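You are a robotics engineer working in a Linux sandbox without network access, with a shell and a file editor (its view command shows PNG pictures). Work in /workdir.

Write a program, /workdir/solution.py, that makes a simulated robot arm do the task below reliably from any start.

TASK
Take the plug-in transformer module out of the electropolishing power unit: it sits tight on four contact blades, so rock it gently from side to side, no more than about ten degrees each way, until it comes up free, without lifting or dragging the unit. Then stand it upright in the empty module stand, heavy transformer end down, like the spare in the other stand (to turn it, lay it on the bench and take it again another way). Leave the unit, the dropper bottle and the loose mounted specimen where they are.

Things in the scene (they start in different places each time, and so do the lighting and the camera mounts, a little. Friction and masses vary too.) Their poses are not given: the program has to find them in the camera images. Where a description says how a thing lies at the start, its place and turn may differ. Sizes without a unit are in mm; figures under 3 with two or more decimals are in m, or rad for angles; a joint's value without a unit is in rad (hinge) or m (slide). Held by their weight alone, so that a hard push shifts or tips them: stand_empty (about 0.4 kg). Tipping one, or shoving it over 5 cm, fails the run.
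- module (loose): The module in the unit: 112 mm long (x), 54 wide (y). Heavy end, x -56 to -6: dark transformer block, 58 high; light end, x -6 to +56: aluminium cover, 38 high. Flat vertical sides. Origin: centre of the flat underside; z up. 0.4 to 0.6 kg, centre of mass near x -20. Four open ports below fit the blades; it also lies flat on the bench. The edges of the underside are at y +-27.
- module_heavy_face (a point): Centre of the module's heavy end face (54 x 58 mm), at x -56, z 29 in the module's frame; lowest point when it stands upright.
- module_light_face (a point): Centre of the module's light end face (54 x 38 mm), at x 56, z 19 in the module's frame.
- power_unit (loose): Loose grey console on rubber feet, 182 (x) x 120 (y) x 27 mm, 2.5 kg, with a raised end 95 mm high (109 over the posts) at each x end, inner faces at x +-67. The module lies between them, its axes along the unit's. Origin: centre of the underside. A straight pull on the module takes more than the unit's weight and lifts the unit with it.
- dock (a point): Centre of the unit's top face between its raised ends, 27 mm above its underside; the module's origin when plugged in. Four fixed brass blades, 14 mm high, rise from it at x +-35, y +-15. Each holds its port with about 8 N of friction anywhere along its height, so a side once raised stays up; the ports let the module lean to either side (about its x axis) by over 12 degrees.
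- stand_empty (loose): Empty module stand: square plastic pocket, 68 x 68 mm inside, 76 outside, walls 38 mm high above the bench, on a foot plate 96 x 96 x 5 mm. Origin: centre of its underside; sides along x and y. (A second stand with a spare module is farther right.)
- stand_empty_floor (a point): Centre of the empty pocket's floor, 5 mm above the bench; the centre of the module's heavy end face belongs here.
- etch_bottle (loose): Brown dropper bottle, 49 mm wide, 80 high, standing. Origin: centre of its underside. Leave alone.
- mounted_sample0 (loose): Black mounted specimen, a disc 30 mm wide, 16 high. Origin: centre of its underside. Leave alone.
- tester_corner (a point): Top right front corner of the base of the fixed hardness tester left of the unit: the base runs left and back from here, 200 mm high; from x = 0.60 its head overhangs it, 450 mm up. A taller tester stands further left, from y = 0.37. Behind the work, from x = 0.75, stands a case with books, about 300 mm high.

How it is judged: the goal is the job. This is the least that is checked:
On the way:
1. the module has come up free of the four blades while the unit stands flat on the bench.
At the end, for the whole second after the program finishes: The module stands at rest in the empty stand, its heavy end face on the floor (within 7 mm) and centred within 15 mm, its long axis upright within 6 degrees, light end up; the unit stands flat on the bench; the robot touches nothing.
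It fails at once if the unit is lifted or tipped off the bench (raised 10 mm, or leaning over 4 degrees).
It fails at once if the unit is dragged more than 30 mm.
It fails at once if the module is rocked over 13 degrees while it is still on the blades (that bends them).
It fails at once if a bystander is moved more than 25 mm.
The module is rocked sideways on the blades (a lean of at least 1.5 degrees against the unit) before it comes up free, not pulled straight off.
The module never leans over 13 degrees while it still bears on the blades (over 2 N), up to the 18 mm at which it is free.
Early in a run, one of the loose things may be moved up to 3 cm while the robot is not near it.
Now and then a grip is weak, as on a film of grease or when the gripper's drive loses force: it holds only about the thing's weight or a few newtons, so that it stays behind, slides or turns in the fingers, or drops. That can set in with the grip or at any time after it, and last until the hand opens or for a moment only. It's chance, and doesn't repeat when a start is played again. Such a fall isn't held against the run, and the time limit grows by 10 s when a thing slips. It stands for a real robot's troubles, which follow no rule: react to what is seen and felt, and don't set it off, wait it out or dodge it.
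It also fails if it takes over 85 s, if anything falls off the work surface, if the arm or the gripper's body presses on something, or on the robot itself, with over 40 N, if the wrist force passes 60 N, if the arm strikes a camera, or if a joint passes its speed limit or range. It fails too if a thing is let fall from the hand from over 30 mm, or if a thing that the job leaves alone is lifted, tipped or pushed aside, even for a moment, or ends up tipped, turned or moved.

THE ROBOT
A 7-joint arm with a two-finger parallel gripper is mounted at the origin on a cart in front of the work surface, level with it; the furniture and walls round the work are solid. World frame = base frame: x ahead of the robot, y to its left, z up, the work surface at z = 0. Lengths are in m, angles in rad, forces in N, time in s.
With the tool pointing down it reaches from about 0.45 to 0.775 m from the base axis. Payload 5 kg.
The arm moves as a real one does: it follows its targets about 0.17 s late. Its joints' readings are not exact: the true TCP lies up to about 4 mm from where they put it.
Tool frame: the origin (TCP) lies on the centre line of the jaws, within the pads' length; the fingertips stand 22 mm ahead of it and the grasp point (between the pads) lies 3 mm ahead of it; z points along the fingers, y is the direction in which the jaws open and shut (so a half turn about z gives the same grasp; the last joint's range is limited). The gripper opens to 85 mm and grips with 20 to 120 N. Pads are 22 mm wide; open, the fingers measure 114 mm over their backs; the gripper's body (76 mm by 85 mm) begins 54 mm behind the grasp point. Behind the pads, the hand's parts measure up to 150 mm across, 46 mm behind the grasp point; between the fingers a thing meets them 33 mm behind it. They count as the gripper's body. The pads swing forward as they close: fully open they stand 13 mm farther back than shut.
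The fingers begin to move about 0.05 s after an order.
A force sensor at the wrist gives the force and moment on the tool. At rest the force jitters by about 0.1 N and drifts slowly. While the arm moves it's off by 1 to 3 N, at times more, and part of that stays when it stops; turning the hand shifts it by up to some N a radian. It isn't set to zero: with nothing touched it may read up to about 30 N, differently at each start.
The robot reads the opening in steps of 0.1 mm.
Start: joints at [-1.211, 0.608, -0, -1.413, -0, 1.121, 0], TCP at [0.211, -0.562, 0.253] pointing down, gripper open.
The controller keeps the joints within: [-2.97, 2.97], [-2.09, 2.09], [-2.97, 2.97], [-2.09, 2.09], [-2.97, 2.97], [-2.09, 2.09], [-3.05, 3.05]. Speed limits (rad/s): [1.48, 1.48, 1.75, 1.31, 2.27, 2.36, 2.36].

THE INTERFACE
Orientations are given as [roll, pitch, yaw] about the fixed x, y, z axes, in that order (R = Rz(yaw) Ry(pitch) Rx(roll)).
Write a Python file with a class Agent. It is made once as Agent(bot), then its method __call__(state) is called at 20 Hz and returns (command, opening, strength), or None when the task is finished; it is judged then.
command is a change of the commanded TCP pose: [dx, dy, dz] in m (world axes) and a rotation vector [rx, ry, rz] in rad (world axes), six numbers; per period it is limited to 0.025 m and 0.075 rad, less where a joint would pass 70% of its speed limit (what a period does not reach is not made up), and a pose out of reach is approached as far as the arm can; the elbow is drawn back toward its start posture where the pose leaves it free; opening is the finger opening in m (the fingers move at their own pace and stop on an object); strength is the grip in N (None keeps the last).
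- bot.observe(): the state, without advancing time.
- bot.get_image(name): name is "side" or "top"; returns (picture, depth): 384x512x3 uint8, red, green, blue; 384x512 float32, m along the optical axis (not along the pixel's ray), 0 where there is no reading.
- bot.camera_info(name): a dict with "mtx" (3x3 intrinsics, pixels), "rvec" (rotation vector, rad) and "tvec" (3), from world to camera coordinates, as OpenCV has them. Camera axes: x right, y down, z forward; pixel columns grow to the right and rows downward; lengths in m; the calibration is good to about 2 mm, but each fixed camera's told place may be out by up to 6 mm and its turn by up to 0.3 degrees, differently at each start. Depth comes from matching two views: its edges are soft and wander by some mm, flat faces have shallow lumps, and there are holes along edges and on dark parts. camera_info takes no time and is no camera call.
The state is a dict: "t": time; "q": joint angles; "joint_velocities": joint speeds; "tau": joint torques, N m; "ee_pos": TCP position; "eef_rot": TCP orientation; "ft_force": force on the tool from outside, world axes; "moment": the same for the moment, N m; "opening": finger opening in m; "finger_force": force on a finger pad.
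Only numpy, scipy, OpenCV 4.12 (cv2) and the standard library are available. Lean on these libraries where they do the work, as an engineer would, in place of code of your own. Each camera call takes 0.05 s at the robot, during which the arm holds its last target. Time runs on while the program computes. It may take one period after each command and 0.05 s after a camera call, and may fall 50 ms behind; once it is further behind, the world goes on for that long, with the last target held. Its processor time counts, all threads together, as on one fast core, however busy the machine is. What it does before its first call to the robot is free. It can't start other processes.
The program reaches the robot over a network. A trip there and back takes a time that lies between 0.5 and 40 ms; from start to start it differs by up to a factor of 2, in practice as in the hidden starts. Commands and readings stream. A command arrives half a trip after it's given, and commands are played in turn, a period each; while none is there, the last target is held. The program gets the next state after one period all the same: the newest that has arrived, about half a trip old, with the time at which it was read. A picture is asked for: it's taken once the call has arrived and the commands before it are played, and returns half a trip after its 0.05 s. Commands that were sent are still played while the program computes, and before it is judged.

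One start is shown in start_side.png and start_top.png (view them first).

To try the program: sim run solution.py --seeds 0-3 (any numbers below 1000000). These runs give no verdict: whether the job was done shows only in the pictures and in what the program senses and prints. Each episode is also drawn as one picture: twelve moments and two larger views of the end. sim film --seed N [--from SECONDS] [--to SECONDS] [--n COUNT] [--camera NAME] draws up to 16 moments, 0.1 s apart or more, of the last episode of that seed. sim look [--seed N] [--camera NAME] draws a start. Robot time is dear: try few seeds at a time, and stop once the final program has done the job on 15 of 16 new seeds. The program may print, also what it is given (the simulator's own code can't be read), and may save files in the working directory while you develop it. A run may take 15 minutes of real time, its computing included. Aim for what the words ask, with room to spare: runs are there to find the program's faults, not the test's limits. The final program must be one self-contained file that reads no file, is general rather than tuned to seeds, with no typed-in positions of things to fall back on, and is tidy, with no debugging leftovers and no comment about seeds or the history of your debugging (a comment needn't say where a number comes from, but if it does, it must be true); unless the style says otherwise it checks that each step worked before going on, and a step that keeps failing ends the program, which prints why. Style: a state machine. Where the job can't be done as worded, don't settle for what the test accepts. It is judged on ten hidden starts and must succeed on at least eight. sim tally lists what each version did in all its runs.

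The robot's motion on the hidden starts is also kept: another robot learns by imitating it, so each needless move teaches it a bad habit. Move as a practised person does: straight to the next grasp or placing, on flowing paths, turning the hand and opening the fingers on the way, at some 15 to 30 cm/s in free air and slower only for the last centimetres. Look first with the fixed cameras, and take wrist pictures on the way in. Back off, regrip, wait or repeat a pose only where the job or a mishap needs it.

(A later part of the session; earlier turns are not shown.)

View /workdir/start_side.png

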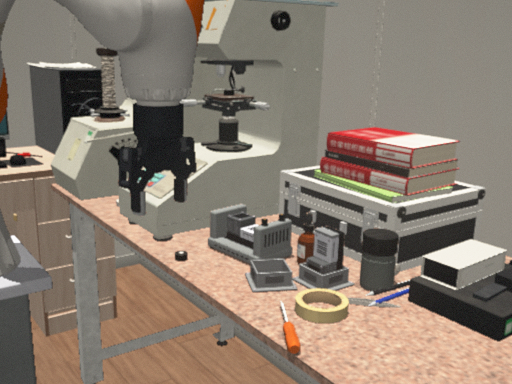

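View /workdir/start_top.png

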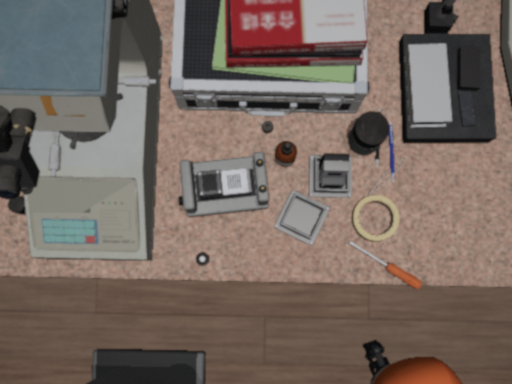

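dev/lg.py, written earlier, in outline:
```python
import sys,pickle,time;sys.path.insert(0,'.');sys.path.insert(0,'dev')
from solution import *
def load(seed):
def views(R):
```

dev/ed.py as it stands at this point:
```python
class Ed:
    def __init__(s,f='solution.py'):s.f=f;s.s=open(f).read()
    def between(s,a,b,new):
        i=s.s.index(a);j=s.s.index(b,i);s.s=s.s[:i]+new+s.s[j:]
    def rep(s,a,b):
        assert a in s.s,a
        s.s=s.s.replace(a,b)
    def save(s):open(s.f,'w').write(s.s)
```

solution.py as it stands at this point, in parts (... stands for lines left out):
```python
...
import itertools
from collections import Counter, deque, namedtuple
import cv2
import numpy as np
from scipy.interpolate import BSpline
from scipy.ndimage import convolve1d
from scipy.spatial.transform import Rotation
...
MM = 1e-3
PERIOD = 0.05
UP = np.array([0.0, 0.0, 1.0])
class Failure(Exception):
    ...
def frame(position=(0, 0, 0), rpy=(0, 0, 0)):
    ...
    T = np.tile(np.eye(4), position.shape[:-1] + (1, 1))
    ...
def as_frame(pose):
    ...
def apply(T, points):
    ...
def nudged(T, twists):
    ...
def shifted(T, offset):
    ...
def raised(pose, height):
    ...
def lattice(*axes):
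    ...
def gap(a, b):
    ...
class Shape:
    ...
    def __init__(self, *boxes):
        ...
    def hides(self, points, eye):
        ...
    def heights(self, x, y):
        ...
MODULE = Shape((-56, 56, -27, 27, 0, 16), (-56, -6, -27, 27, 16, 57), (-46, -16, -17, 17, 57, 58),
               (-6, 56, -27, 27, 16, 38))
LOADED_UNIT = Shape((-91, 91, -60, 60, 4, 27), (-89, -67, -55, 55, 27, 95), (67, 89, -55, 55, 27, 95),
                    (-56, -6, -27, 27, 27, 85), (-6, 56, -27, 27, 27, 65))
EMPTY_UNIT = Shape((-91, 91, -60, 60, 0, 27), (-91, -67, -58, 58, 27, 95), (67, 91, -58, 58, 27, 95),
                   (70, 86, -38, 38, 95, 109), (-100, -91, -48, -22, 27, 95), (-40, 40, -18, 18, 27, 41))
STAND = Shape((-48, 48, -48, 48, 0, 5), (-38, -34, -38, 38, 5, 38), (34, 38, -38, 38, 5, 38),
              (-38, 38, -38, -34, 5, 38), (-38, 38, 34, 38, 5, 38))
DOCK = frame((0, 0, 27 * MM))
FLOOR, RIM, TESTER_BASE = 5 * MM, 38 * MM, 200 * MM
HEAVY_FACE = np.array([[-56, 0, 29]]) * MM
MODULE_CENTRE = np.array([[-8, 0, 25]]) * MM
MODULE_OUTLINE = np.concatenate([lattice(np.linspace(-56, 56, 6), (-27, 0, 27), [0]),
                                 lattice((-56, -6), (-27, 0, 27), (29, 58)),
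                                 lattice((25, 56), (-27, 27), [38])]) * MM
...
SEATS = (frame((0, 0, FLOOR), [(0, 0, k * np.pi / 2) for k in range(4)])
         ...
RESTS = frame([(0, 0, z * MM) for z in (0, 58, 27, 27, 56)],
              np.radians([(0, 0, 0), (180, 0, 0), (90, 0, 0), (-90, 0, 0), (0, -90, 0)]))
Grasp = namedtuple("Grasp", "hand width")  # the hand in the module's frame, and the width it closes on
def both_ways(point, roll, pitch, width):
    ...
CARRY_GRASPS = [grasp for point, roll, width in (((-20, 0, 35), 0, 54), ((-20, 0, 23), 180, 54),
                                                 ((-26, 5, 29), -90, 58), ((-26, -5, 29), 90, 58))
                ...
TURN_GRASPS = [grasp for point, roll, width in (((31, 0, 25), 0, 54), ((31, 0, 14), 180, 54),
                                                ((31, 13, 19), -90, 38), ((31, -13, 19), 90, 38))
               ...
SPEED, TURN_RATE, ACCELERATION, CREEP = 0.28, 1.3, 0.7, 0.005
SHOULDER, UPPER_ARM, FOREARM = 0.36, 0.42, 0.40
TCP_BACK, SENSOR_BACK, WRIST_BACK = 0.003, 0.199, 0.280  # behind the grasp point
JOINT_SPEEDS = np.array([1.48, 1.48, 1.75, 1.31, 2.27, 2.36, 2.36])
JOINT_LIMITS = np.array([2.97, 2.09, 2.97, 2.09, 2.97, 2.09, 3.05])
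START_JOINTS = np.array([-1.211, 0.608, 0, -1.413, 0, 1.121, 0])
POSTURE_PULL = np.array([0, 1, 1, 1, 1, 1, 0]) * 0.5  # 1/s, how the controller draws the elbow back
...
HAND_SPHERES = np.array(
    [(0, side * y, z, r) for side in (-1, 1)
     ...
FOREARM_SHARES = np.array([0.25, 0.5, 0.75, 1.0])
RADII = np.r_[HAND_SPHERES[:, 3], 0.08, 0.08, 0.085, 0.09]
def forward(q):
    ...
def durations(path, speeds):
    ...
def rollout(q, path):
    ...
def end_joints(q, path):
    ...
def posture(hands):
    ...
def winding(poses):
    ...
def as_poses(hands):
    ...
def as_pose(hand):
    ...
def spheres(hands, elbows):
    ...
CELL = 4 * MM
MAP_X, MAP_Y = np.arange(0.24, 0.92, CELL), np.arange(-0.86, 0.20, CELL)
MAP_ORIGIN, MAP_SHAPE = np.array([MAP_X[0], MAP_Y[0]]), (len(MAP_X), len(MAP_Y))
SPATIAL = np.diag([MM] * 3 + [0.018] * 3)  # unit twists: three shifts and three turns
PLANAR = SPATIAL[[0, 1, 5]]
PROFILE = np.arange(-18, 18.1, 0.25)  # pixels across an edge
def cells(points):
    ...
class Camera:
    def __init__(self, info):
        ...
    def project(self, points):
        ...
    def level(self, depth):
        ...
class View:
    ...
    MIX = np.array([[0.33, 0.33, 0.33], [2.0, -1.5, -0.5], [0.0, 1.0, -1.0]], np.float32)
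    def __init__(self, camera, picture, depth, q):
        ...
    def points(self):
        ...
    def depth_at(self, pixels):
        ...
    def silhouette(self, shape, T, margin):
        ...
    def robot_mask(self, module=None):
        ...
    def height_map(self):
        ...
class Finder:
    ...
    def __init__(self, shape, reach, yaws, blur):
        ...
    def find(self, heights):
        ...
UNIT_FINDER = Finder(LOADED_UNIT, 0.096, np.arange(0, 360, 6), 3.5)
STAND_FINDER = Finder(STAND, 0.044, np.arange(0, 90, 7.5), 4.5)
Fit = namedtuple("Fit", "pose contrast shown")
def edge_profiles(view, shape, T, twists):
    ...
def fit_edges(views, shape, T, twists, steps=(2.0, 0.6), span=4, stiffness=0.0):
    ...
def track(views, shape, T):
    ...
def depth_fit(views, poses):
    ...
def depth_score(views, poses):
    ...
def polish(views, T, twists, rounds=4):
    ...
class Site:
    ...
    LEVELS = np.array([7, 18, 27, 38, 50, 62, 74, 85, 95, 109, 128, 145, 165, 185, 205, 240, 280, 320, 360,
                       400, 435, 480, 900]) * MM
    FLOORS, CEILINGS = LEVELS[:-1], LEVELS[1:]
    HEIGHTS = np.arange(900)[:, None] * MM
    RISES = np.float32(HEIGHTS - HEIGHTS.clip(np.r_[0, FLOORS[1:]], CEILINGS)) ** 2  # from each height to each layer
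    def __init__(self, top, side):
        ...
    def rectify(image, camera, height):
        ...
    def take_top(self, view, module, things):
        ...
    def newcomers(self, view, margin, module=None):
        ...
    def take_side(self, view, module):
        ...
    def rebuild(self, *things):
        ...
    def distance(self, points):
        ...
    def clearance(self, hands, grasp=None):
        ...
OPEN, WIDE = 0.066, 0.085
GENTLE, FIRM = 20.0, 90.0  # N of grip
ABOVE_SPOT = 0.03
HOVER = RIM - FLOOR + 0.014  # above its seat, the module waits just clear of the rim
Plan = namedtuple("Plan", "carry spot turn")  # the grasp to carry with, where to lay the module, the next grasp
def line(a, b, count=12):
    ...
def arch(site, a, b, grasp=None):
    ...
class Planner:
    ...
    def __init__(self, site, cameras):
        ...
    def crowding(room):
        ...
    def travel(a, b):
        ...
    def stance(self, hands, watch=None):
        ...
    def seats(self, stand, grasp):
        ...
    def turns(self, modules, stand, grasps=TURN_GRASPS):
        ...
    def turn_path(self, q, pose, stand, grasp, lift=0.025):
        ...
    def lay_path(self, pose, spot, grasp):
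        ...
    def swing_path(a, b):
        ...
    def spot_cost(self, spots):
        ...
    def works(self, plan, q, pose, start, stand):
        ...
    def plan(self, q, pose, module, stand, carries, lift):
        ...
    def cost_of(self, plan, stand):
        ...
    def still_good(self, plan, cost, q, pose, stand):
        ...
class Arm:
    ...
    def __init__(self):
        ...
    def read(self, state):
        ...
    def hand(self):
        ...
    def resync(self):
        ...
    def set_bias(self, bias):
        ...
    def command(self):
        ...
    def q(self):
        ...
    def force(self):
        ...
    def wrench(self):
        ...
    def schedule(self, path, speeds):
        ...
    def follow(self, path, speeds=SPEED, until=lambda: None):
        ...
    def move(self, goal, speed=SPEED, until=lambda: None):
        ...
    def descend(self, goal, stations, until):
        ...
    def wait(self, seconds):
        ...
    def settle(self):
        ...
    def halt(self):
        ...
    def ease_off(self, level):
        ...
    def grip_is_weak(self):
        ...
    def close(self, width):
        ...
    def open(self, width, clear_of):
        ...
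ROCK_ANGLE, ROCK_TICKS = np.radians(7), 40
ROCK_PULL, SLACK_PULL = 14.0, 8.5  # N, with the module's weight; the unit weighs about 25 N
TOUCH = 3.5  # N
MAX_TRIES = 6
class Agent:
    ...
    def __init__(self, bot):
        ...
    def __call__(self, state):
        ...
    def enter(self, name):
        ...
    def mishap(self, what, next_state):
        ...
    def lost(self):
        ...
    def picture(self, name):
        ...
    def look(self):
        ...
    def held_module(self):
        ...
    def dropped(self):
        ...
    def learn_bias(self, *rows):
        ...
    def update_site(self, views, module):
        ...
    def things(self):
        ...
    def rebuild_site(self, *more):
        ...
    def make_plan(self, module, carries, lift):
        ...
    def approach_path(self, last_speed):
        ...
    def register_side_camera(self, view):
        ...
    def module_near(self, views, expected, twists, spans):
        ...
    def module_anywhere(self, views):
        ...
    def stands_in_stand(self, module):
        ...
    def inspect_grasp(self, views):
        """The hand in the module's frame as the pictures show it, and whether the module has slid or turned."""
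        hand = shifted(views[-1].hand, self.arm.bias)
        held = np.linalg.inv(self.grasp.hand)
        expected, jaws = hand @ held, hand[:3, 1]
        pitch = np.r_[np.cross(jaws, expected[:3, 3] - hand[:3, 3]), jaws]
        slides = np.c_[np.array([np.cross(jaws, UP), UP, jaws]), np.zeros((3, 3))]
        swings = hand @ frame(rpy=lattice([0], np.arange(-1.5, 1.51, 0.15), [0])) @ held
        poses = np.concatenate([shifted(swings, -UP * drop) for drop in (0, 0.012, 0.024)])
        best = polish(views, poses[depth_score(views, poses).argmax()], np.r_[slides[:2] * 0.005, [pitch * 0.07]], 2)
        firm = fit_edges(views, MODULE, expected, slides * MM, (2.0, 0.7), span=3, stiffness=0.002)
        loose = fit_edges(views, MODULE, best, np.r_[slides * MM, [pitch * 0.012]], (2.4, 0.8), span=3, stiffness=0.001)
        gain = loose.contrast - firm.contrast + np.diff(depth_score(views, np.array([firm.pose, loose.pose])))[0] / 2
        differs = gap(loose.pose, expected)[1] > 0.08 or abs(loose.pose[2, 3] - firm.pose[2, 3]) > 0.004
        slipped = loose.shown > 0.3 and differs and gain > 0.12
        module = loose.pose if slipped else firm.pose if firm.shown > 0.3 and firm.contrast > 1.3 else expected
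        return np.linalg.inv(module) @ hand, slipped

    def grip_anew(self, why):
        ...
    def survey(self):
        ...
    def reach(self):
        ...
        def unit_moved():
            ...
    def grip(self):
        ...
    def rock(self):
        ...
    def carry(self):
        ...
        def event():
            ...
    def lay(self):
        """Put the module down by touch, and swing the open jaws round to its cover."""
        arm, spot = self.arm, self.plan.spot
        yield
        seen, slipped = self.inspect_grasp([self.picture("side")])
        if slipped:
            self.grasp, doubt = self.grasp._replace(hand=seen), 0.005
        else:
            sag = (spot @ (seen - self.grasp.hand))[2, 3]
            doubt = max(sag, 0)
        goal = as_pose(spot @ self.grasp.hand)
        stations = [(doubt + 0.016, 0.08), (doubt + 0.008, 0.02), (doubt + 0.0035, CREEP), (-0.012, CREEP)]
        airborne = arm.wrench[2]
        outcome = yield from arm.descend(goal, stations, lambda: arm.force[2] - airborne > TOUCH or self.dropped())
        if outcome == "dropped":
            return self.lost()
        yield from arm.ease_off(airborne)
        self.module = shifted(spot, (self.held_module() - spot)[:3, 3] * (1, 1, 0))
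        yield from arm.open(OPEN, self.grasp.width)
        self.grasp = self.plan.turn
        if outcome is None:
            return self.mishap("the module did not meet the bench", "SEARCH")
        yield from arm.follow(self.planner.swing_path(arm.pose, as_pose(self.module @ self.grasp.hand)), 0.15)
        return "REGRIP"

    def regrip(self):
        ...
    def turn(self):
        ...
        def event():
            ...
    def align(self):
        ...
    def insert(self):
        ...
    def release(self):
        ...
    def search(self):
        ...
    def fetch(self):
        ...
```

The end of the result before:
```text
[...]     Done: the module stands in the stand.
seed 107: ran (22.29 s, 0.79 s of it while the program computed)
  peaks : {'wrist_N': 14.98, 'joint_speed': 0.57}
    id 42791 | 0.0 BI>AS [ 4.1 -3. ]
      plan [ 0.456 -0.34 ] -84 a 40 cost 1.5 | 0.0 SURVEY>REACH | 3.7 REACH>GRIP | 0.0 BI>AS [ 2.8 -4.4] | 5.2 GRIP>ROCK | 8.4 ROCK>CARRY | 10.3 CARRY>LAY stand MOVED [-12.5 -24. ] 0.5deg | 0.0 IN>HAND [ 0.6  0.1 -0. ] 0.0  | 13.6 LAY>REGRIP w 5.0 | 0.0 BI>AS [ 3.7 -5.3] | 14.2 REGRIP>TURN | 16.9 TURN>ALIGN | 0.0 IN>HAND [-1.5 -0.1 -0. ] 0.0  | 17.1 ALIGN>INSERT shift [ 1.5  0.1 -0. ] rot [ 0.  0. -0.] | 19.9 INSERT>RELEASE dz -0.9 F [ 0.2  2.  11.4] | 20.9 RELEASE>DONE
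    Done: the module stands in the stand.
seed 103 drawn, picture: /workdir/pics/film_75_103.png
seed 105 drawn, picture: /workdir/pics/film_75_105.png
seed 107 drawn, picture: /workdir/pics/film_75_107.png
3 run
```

```bash
cd /workdir && python3 dev/lg.py 103 8 12 2; sim film --seed 103 --from 9.5 --to 11.85 --n 8
```

View /workdir/pics/film_75_103.png

```text
8.03 CARRY  [ 486.7 -309.    82.7] [-5.6  0.  54. ] [ 1.3 -0.9 -2.1] F [-0.9  0.5 -4.8] [ 0.26 -0.36 -0.  ] 0 52.8 98/90 cpu220
8.45 CARRY  [ 486.7 -309.    84.8] [-4.8  0.  54. ] [-0.2  0.1 -2.5] F [-0.6  0.5 -5.5] [ 0.31 -0.27 -0.  ] 0 52.8 98/90 cpu0
8.55 CARRY  [ 486.7 -309.    90.7] [-2.7  0.  54. ] [-0.2  0.1 -8.1] F [-0.9  0.7 -5.6] [ 0.32 -0.24 -0.01] 0 52.8 98/90 cpu0
8.65 CARRY  [ 486.8 -308.9  101.6] [-0.6  0.  53.9] [ -0.4   0.2 -17.2] F [-0.8  0.8 -6.7] [ 0.32 -0.27 -0.  ] 0 52.8 98/90 cpu0
8.75 CARRY  [ 487.2 -308.8  118.5] [ 0.   0.  53.6] [ -0.8  -0.1 -29.2] F [-0.6  0.2 -6.5] [ 0.27 -0.33 -0.  ] 0 52.8 98/90 cpu0
8.85 CARRY  [ 488.7 -308.1  141.3] [ 0.   0.  52.5] [ -2.   -0.8 -42.6] F [-0.7 -0.1 -6.9] [ 0.23 -0.39 -0.01] 0 52.8 98/90 cpu0
8.95 CARRY  [ 492.6 -306.2  167.6] [ 0.   0.  49.5] [ -5.4  -2.6 -53.9] F [-1.   0.6 -6.3] [ 0.19 -0.4  -0.  ] 0 52.8 98/90 cpu0
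9.05 CARRY  [ 500.  -302.7  190.2] [ 0.   0.  43.8] [-11.5  -5.6 -55.9] F [ 0.3  0.3 -5.7] [ 0.18 -0.39  0.  ] 0 52.8 98/90 cpu0
9.15 CARRY  [ 509.5 -298.2  201.8] [ 0.   0.  36.5] [-17.5  -8.7 -43.5] F [-1.9  0.3 -6. ] [ 0.15 -0.35  0.  ] 0 52.8 97/90 cpu0
9.25 CARRY  [ 519.2 -293.6  204.7] [ 0.   0.  29.1] [-20.9 -10.5 -24.4] F [-0.4  0.5 -3.1] [ 0.12 -0.35  0.01] 0 52.8 97/90 cpu0
9.35 CARRY  [ 528.9 -288.9  205. ] [ 0.   0.  21.6] [-22.2 -11.1 -10.2] F [-0.8  0.3 -3. ] [ 0.11 -0.39  0.  ] 0 52.8 98/90 cpu0
9.45 CARRY  [ 538.6 -284.3  205. ] [ 0.   0.  14.2] [-22.7 -11.1  -3.6] F [-0.3  0.5 -4.5] [ 0.1  -0.38  0.  ] 0 52.8 98/90 cpu0
9.55 CARRY  [ 548.3 -279.7  205. ] [0.  0.  6.7] [-22.9 -11.   -1.3] F [-0.6 -0.3 -5.3] [ 0.08 -0.37  0.02] 0 52.8 98/90 cpu0
9.65 CARRY  [ 558.  -275.1  205. ] [ 0.   0.  -0.7] [-23.  -11.   -0.6] F [-0.3  0.4 -5.9] [ 0.03 -0.38  0.01] 0 52.8 98/90 cpu0
9.75 CARRY  [ 567.7 -270.5  205. ] [ 0.   0.  -8.2] [-23.  -11.   -0.4] F [-0.3  1.  -5.2] [ 0.01 -0.35  0.01] 0 52.8 98/90 cpu0
9.85 CARRY  [ 577.4 -265.9  205. ] [  0.    0.  -15.6] [-23.  -11.   -0.3] F [-0.9  1.3 -4.6] [-0.02 -0.32  0.01] 0 52.8 98/90 cpu0
9.95 CARRY  [ 587.1 -261.3  205. ] [  0.    0.  -23.1] [-23.  -11.   -0.3] F [-0.5  1.1 -4.3] [-0.06 -0.29  0.02] 0 52.8 98/90 cpu0
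10.05 CARRY  [ 596.8 -256.7  205. ] [  0.    0.  -30.5] [-23.  -11.   -0.3] F [-0.1  0.4 -5.3] [-0.06 -0.27  0.03] 0 52.8 98/90 cpu1
10.15 CARRY  [ 606.5 -252.1  205. ] [  0.   0. -38.] [-23.  -11.   -0.3] F [ 0.4  0.8 -4.5] [-0.08 -0.23  0.01] 0 52.8 98/90 cpu0
10.25 CARRY  [ 616.2 -247.4  205. ] [  0.    0.  -45.4] [-23.  -11.   -0.2] F [-0.4 -0.1 -5. ] [-0.06 -0.19  0.01] 0 52.8 98/90 cpu0
10.35 CARRY  [ 625.9 -242.8  205. ] [  0.    0.  -52.8] [-23.  -11.   -0.3] F [ 0.5 -0.1 -5.4] [-0.08 -0.15  0.01] 0 52.8 98/90 cpu0
10.45 CARRY  [ 635.6 -238.2  205. ] [  0.    0.  -60.3] [-23.  -11.   -0.3] F [-0.5 -0.5 -5.9] [-0.09 -0.13  0.02] 0 52.8 98/90 cpu0
10.55 CARRY  [ 645.2 -233.6  204.9] [  0.    0.  -67.7] [-22.9 -11.   -0.2] F [ 0.6  0.7 -5.5] [-0.08 -0.08  0.01] 0 52.8 98/90 cpu0
10.65 CARRY  [ 654.8 -229.1  203.5] [  0.    0.  -75.1] [-22.8 -11.    1.3] F [-0.4  0.2 -4.6] [-0.08 -0.05  0.01] 0 52.8 98/90 cpu0
10.75 CARRY  [ 664.4 -224.5  195. ] [  0.    0.  -82.4] [-22.7 -10.9   9.7] F [-0.7  0.4 -5.2] [-0.07 -0.03  0.01] 0 52.8 98/90 cpu1
10.85 CARRY  [ 672.6 -220.6  174.7] [  0.    0.  -88.7] [-21.3 -10.3  28.3] F [-0.2 -0.2 -3.8] [-0.02  0.01  0.01] 0 52.8 98/90 cpu0
10.95 CARRY  [ 677.8 -218.2  147.9] [  0.    0.  -92.7] [-16.8  -8.3  47.8] F [ 0.3 -0.1 -2.2] [-0.02 -0.   -0.  ] 0 52.8 98/90 cpu0
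11.05 CARRY  [ 680.4 -216.9  120.7] [  0.    0.  -94.7] [-10.9  -5.5  58.6] F [ 1.1 -0.2 -2.5] [ 0.03 -0.02  0.01] 0 52.8 98/90 cpu0
11.15 CARRY  [ 681.5 -216.4   97. ] [  0.    0.  -95.6] [-6.  -3.  58.8] F [ 0.7 -0.3 -4.6] [ 0.03  0.01 -0.03] 0 52.8 98/90 cpu0
11.25 CARRY  [ 681.9 -216.2   79.5] [  0.    0.  -95.9] [-2.9 -1.5 50.6] F [ 0.4 -0.8 -5.5] [0.05 0.04 0.  ] 0 52.8 98/90 cpu0
11.35 CARRY  [ 682.1 -216.1   68.2] [  0.   0. -96.] [-1.3 -0.6 38. ] F [-0.1  0.8 -7.1] [ 0.03  0.06 -0.01] 0 52.8 98/90 cpu0
11.45 CARRY  [ 682.1 -216.1   65. ] [  0.   0. -96.] [-0.7 -0.3 22.1] F [ 0.2  0.1 -6.8] [ 0.06  0.08 -0.01] 0 52.8 98/90 cpu0
11.55 LAY    [ 682.1 -216.1   65. ] [ -0.3  -0.1 -95.7] [-0.6 -0.6  9.1] F [-0.2 -0.6 -6.8] [ 0.01  0.09 -0.01] 0 52.8 98/90 cpu36
11.73 LAY    [ 682.2 -215.8   65. ] [ -2.5  -1.2 -93.5] [-0.5 -0.3  0.8] F [-0.4 -0.  -5.6] [ 0.03  0.09 -0.01] 0 52.8 97/90 cpu0
11.83 LAY    [ 682.5 -215.2   64.9] [ -6.8  -3.3 -89.2] [-0.7 -0.8  0.1] F [-0.7  0.7 -5.4] [0.11 0.05 0.  ] 0 52.8 98/90 cpu0
picture: /workdir/pics/part_2_103.png
```

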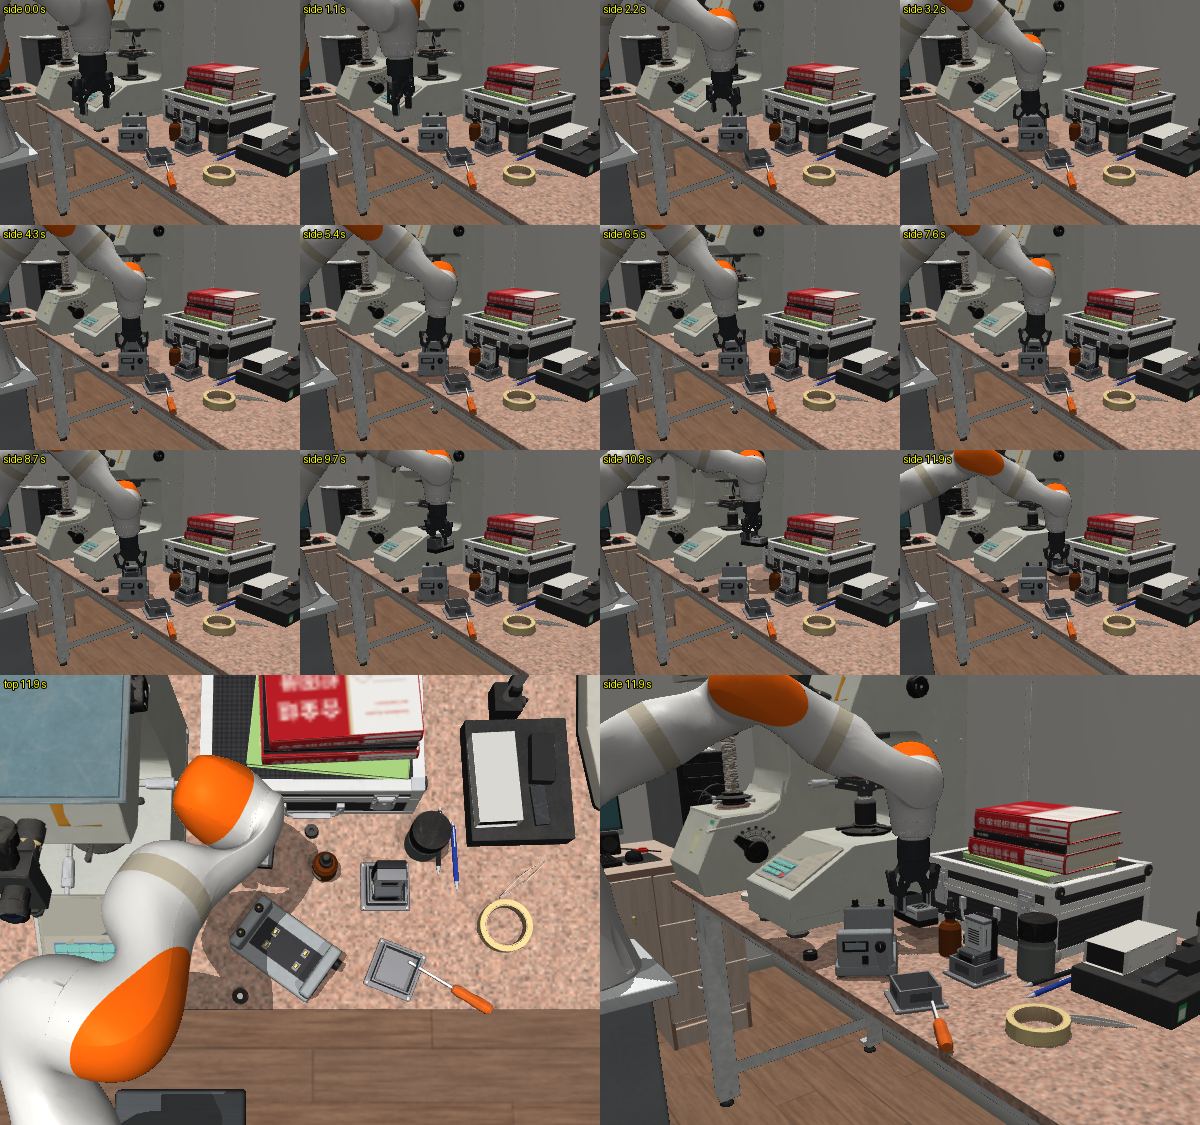

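```bash
cd /workdir && cat > dev/t7.py <<'X'
import sys,glob;sys.path.insert(0,'.');sys.path.insert(0,'dev')
from lg import *
import solution as S,types
cap=[];fe=S.fit_edges
def spy(*a,**k):
    r=fe(*a,**k);cap.append(r);return r
S.fit_edges=spy;o=[]
for f in sorted(glob.glob('logs/s*.pkl'),key=lambda f:int(f[6:-4])):
    V=views(load(f[6:-4]))
    for i,v in enumerate(V):
        W=[v] if v.state=='LAY' else V[i:i+2] if v.state=='ALIGN' and v.name=='top' else None
        if not W:continue
        A=types.SimpleNamespace(arm=types.SimpleNamespace(bias=v.bias),grasp=v.grasp);cap.clear()
        m,sl=Agent.inspect_grasp(A,W);firm,loose=cap;P=np.array([firm.pose,loose.pose]);ag,th=depth_fit(W,P);d,a=gap(*P)
        if a>.06 or d>.004 or sl: print(f[6:-4],v.state,'SLIP' if sl else '    ',round(d*1e3),round(np.degrees(a)),'con',np.array([firm.contrast,loose.contrast]),'shown',np.array([firm.shown,loose.shown]),'agree',ag,'thru',th)
        if sl:o.append(draw(W[-1],[(MODULE,firm.pose,(0,0,255)),(MODULE,loose.pose,(0,255,0))],firm.pose[:3,3],4,50))
cv2.imwrite('pics/a.png',np.hstack(o))
X
OMP_NUM_THREADS=1 python3 dev/t7.py
```

View /workdir/pics/a.png

```text
1 LAY      75 94 con [0. 0.] shown [0. 0.] agree [0. 0.] thru [0. 0.]
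1 LAY      5 5 con [1.52 1.4 ] shown [0.54 0.6 ] agree [0.34 0.31] thru [0.03 0.04]
1 ALIGN SLIP 13 0 con [1.59 1.87] shown [0.94 0.95] agree [0.44 0.59] thru [0.11 0.03]
2 LAY      71 90 con [0. 0.] shown [0. 0.] agree [0. 0.] thru [0. 0.]
3 LAY      3 18 con [0. 0.] shown [0. 0.] agree [0.01 0.02] thru [0. 0.]
3 LAY      7 0 con [1.71 1.71] shown [0.71 0.71] agree [0.45 0.45] thru [0.07 0.02]
4 LAY      73 92 con [0. 0.] shown [0. 0.] agree [0. 0.] thru [0. 0.]
5 LAY      53 60 con [0.   1.27] shown [0.  0.1] agree [0.   0.02] thru [0. 0.]
5 LAY      11 9 con [1.42 1.5 ] shown [0.52 0.75] agree [0.3  0.19] thru [0.01 0.21]
6 LAY      67 86 con [0. 0.] shown [0. 0.] agree [0. 0.] thru [0. 0.]
6 LAY      6 1 con [1.54 1.56] shown [0.67 0.69] agree [0.19 0.28] thru [0.01 0.01]
7 LAY      67 86 con [0. 0.] shown [0. 0.] agree [0. 0.] thru [0. 0.]
8 LAY      8 0 con [1.66 1.65] shown [0.96 0.96] agree [0.51 0.68] thru [0.03 0.06]
10 LAY      5 0 con [1.61 1.61] shown [0.9 0.9] agree [0.68 0.67] thru [0.01 0.  ]
11 LAY      40 60 con [2.22 1.79] shown [0.36 0.2 ] agree [0.07 0.04] thru [0.02 0.01]
13 LAY      6 1 con [1.74 1.78] shown [0.86 0.85] agree [0.57 0.5 ] thru [0. 0.]
15 ALIGN SLIP 11 10 con [1.44 1.84] shown [0.72 0.74] agree [0.35 0.62] thru [0.18 0.02]
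18 LAY      49 65 con [1.58 1.33] shown [0.72 0.41] agree [0.14 0.04] thru [0.23 0.01]
20 LAY      4 1 con [1.65 1.65] shown [0.58 0.59] agree [0.36 0.42] thru [0.01 0.02]
21 LAY      14 15 con [1.87 1.49] shown [0.98 0.96] agree [0.67 0.65] thru [0.03 0.11]
22 ALIGN SLIP 11 11 con [1.52 1.76] shown [0.53 0.67] agree [0.35 0.57] thru [0.09 0.  ]
24 ALIGN SLIP 23 24 con [1.82 2.2 ] shown [0.8 1. ] agree [0.11 0.38] thru [0.47 0.04]
24 ALIGN      4 4 con [2.07 2.15] shown [0.86 0.84] agree [0.64 0.76] thru [0.04 0.02]
25 LAY      13 15 con [1.68 1.46] shown [0.43 0.39] agree [0.13 0.18] thru [0.02 0.01]
25 ALIGN SLIP 21 23 con [1.43 1.99] shown [0.96 0.93] agree [0.2  0.61] thru [0.46 0.03]
27 ALIGN      41 2 con [1.73 1.58] shown [0.73 0.96] agree [0.41 0.43] thru [0.15 0.02]
103 LAY SLIP 69 93 con [1.33 1.26] shown [0.98 0.58] agree [0.09 0.11] thru [0.61 0.2 ]
105 ALIGN      5 2 con [1.78 1.9 ] shown [0.69 0.77] agree [0.63 0.6 ] thru [0.04 0.01]
```

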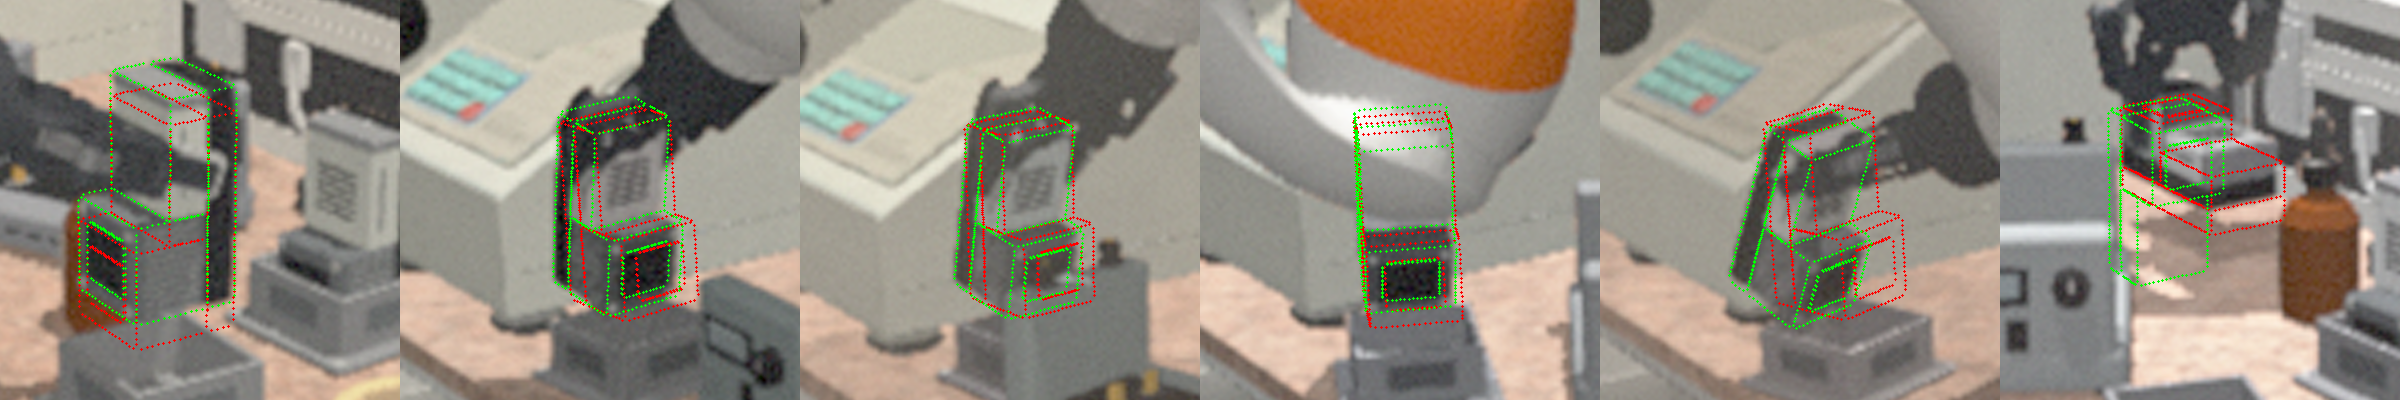

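```bash
cd /workdir && python3 - <<'X'
import sys;sys.path.insert(0,'.');sys.path.insert(0,'dev')
from lg import *
R=load(103);V=views(R);o=[]
for i,v in enumerate(V):
    if v.name!='side':continue
    n=V[min(i+1,len(V)-1)]
    it=[(STAND,n.stand,(255,255,0))]
    if v.state in('CARRY','LAY'): it+=[(MODULE,shifted(v.hand,v.bias)@np.linalg.inv(v.grasp.hand),(0,0,255))]
    else: it+=[(LOADED_UNIT,n.unit,(0,255,0))]
    print(v.state,v.camera.centre,v.hand[:3,3]*1e3,v.st['ee_pos']*1e3,v.st['t'],v.bias*1e3)
    o.append(draw(v,it,np.array([.55,-.32,.06]),4,110))
cv2.imwrite('pics/a.png',np.vstack([np.hstack(o[:2]),np.hstack(o[2:])]))
X
```

View /workdir/pics/a.png

```text
SURVEY [-0.17 -1.35  0.5 ] [ 211.25 -561.57  250.72] [ 211.24 -561.57  253.32] 0.1417 [0. 0. 0.]
REACH [-0.17 -1.35  0.5 ] [ 400.81 -388.43  167.96] [ 405.13 -384.39  168.67] 2.1833 [ 1.54 -1.11  0.  ]
CARRY [-0.17 -1.35  0.5 ] [ 490.3  -311.6    81.98] [ 489.94 -311.34   84.78] 8.1833 [-3.26  2.39  0.  ]
LAY [-0.17 -1.35  0.5 ] [ 684.86 -218.76   70.7 ] [ 684.9  -218.61   71.29] 11.6333 [-3.26  2.39  0.  ]
```

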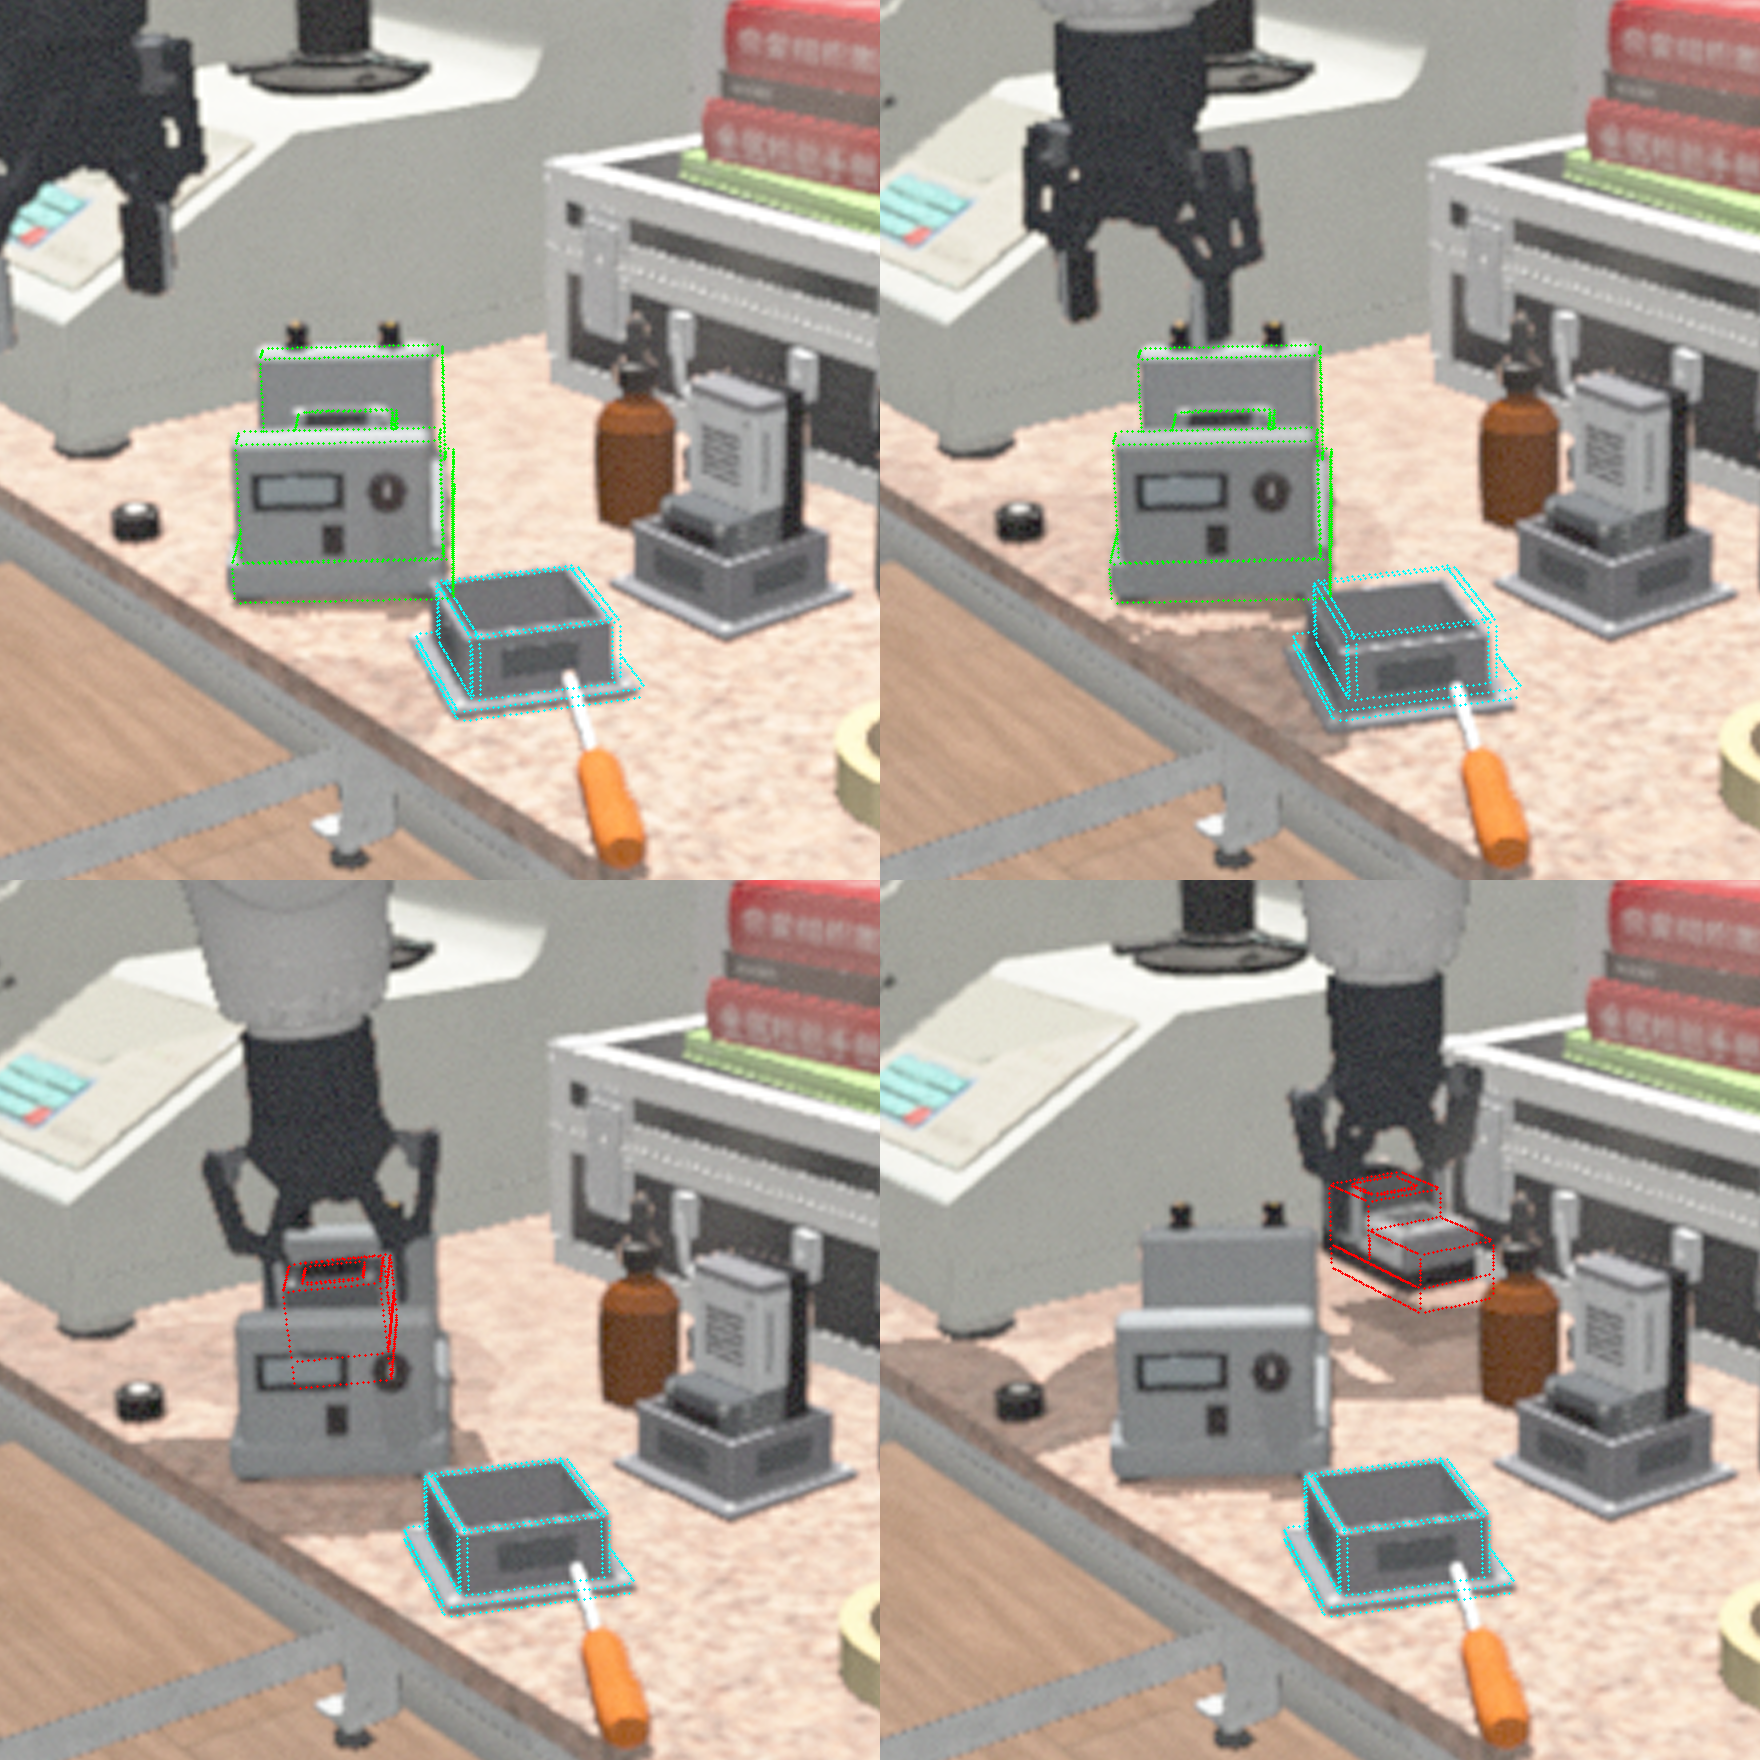

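```bash
cd /workdir && python3 - <<'X'
import sys,glob;sys.path.insert(0,'.');sys.path.insert(0,'dev')
from lg import *
for f in sorted(glob.glob('logs/s*.pkl'),key=lambda f:int(f[6:-4])):
    R=load(f[6:-4]);V=views(R);S=[r for r in R if r[0]=='st'];ts=np.array([r[2]['t'] for r in S]);zs=np.array([r[2]['ee_pos'][2] for r in S])-.003
    for v in V:
        if v.state!='LAY':continue
        x=shifted(v.hand,v.bias)@np.linalg.inv(v.grasp.hand);F=fit_edges([v],MODULE,x,np.array([SPATIAL[2],np.r_[v.camera.R[0]*MM,0,0,0]]),(1.5,.5),(14,4))
        t=v.st['t'];tb=ts[ts<t].max()
        if F.shown>.4:print(f[6:-4],'r %.2f'%np.hypot(*x[:2,3]),'dz %.1f con %.2f'%((F.pose-x)[2,3]*1e3,F.contrast),'dt %.3f'%(t-tb),'z rel view at t-..',((np.interp(t-np.array([.2,.15,.1,.05,0]),ts,zs)-v.hand[2,3])*1e3).round(1))
X
```

```text
1 r 0.66 dz 1.0 con 1.52 dt 0.158 z rel view at t-.. [-2.  -1.6 -1.4 -1.1 -0.9]
2 r 0.57 dz -0.5 con 1.58 dt 0.150 z rel view at t-.. [-2.  -1.6 -1.4 -1.2 -1. ]
3 r 0.66 dz 0.9 con 1.70 dt 0.142 z rel view at t-.. [-2.  -1.5 -1.3 -1.1 -1. ]
4 r 0.66 dz -1.0 con 1.56 dt 0.175 z rel view at t-.. [-2.  -1.6 -1.4 -1.1 -0.9]
5 r 0.66 dz -0.0 con 1.42 dt 0.175 z rel view at t-.. [-2.1 -1.8 -1.5 -1.1 -0.8]
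6 r 0.64 dz -2.0 con 1.54 dt 0.158 z rel view at t-.. [-2.2 -1.7 -1.4 -1.1 -0.8]
7 r 0.67 dz -1.1 con 1.57 dt 0.142 z rel view at t-.. [-2.2 -1.7 -1.4 -1.1 -0.8]
8 r 0.59 dz 1.6 con 1.66 dt 0.083 z rel view at t-.. [21.9 13.8  7.5  3.6  0.7]
9 r 0.71 dz 6.0 con 1.71 dt 0.075 z rel view at t-.. [17.6 10.7  5.4  2.3  0.3]
10 r 0.53 dz 3.0 con 1.60 dt 0.083 z rel view at t-.. [17.  10.2  5.2  2.4  0.4]
12 r 0.46 dz 1.0 con 1.79 dt 0.075 z rel view at t-.. [18.3 11.2  5.8  2.4  0.4]
13 r 0.59 dz 1.4 con 1.72 dt 0.083 z rel view at t-.. [16.9 10.2  5.2  2.4  0.4]
14 r 0.67 dz 2.5 con 1.76 dt 0.092 z rel view at t-.. [20.7 13.   6.8  3.6  0.8]
15 r 0.65 dz 4.0 con 1.55 dt 0.083 z rel view at t-.. [19.9 12.4  6.5  3.1  0.6]
17 r 0.56 dz 1.0 con 1.58 dt 0.075 z rel view at t-.. [17.5 10.2  4.6  1.2 -1. ]
18 r 0.74 dz 0.9 con 1.59 dt 0.075 z rel view at t-.. [20.7 13.   6.9  3.   0.5]
19 r 0.71 dz 3.0 con 1.82 dt 0.075 z rel view at t-.. [17.2 10.   4.5  1.1 -1. ]
20 r 0.74 dz 1.0 con 1.65 dt 0.067 z rel view at t-.. [18.2 11.1  5.7  2.2  0.3]
21 r 0.63 dz -2.1 con 1.89 dt 0.075 z rel view at t-.. [16.7 10.   5.1  2.1  0.3]
22 r 0.71 dz 2.5 con 1.52 dt 0.075 z rel view at t-.. [19.1 11.8  6.1  2.7  0.4]
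24 r 0.62 dz 3.9 con 1.73 dt 0.067 z rel view at t-.. [18.6 11.1  5.2  1.3 -1. ]
25 r 0.71 dz 0.5 con 1.69 dt 0.083 z rel view at t-.. [16.6  9.5  4.1  1.1 -1.1]
26 r 0.58 dz 1.4 con 1.65 dt 0.083 z rel view at t-.. [15.1  8.5  3.6  0.9 -1. ]
27 r 0.67 dz 0.9 con 1.72 dt 0.083 z rel view at t-.. [19.2 11.4  5.2  1.5 -1.3]
29 r 0.61 dz 1.5 con 1.86 dt 0.067 z rel view at t-.. [17.9 10.6  5.   1.2 -0.9]
29 r 0.61 dz 0.5 con 2.05 dt 0.075 z rel view at t-.. [ 7.3  4.4  1.9  0.3 -0.7]
30 r 0.61 dz 3.0 con 1.79 dt 0.083 z rel view at t-.. [18.4 10.7  4.8  1.3 -1.2]
103 r 0.72 dz 10.6 con 1.49 dt 0.083 z rel view at t-.. [19.3 11.5  5.2  1.5 -1.3]
104 r 0.63 dz 2.0 con 1.69 dt 0.067 z rel view at t-.. [19.6 11.8  5.6  1.5 -1. ]
105 r 0.64 dz 2.0 con 1.81 dt 0.083 z rel view at t-.. [16.3  9.4  4.1  1.1 -1.1]
107 r 0.57 dz 0.5 con 1.74 dt 0.067 z rel view at t-.. [17.5 10.3  4.7  1.2 -0.9]
```

```bash
cd /workdir && python3 - <<'X'
import sys;sys.path.insert(0,'dev')
from ed import Ed
e=Ed()
e.rep("for drop in (0, 0.012, 0.024)])","for drop in (-0.008, 0, 0.012, 0.024)])")
e.between("        gain = loose.contrast","        module = loose.pose if slipped","""        agree, through = depth_fit(views, np.array([firm.pose, loose.pose]))
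        gain = loose.contrast - firm.contrast + np.diff(agree - 1.5 * through)[0] / 2
        differs = gap(loose.pose, expected)[1] > 0.08 or abs(loose.pose[2, 3] - firm.pose[2, 3]) > 0.004
        credible = loose.shown > 0.3 and loose.contrast > 1.5 and agree[1] > 0.2 and through[1] < 0.12
        slipped = credible and differs and gain > 0.12
""")
e.between("        if slipped:\n            self.grasp, doubt","        stations = [(doubt","""        goal = planned = as_pose(spot @ self.grasp.hand)
        if slipped:
            level = as_pose(spot @ seen)
            if self.site.clearance(as_frame(line(arm.pose, level))).min() > 4 * MM:
                goal = level
            self.grasp = self.grasp._replace(hand=seen)
        sag = -apply(as_frame(goal) @ np.linalg.inv(seen), MODULE_OUTLINE)[:, 2].min()
        doubt = max(sag, planned[2] - goal[2], 0) + 0.005 * slipped  # how much sooner the module may touch
""")
e.save()
X
sed -n '/    def lay(self)/,/return "REGRIP"/p' solution.py; OMP_NUM_THREADS=1 python3 dev/t7.py | grep -E 'SLIP|^103|^18|^9 '
```

```text
    def lay(self):
        """Put the module down by touch, and swing the open jaws round to its cover."""
        arm, spot = self.arm, self.plan.spot
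        yield
        seen, slipped = self.inspect_grasp([self.picture("side")])
        goal = planned = as_pose(spot @ self.grasp.hand)
        if slipped:
            level = as_pose(spot @ seen)
            if self.site.clearance(as_frame(line(arm.pose, level))).min() > 4 * MM:
                goal = level
            self.grasp = self.grasp._replace(hand=seen)
        sag = -apply(as_frame(goal) @ np.linalg.inv(seen), MODULE_OUTLINE)[:, 2].min()
        doubt = max(sag, planned[2] - goal[2], 0) + 0.005 * slipped  # how much sooner the module may touch
        stations = [(doubt + 0.016, 0.08), (doubt + 0.008, 0.02), (doubt + 0.0035, CREEP), (-0.012, CREEP)]
        airborne = arm.wrench[2]
        outcome = yield from arm.descend(goal, stations, lambda: arm.force[2] - airborne > TOUCH or self.dropped())
        if outcome == "dropped":
            return self.lost()
        yield from arm.ease_off(airborne)
        self.module = shifted(spot, (self.held_module() - spot)[:3, 3] * (1, 1, 0))
        yield from arm.open(OPEN, self.grasp.width)
        self.grasp = self.plan.turn
        if outcome is None:
            return self.mishap("the module did not meet the bench", "SEARCH")
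        yield from arm.follow(self.planner.swing_path(arm.pose, as_pose(self.module @ self.grasp.hand)), 0.15)
        return "REGRIP"
1 ALIGN SLIP 13 0 con [1.59 1.86] shown [0.94 0.96] agree [0.44 0.6 ] thru [0.11 0.04]
15 ALIGN SLIP 11 10 con [1.44 1.84] shown [0.72 0.74] agree [0.35 0.62] thru [0.18 0.02]
18 LAY      49 65 con [1.58 1.33] shown [0.72 0.41] agree [0.14 0.04] thru [0.23 0.01]
22 ALIGN SLIP 11 11 con [1.52 1.76] shown [0.53 0.67] agree [0.35 0.57] thru [0.09 0.  ]
24 ALIGN SLIP 23 24 con [1.82 2.2 ] shown [0.8 1. ] agree [0.11 0.38] thru [0.47 0.04]
25 ALIGN SLIP 21 23 con [1.43 1.99] shown [0.96 0.93] agree [0.2  0.61] thru [0.46 0.03]
103 LAY      69 93 con [1.33 1.26] shown [0.98 0.58] agree [0.09 0.11] thru [0.61 0.2 ]
```

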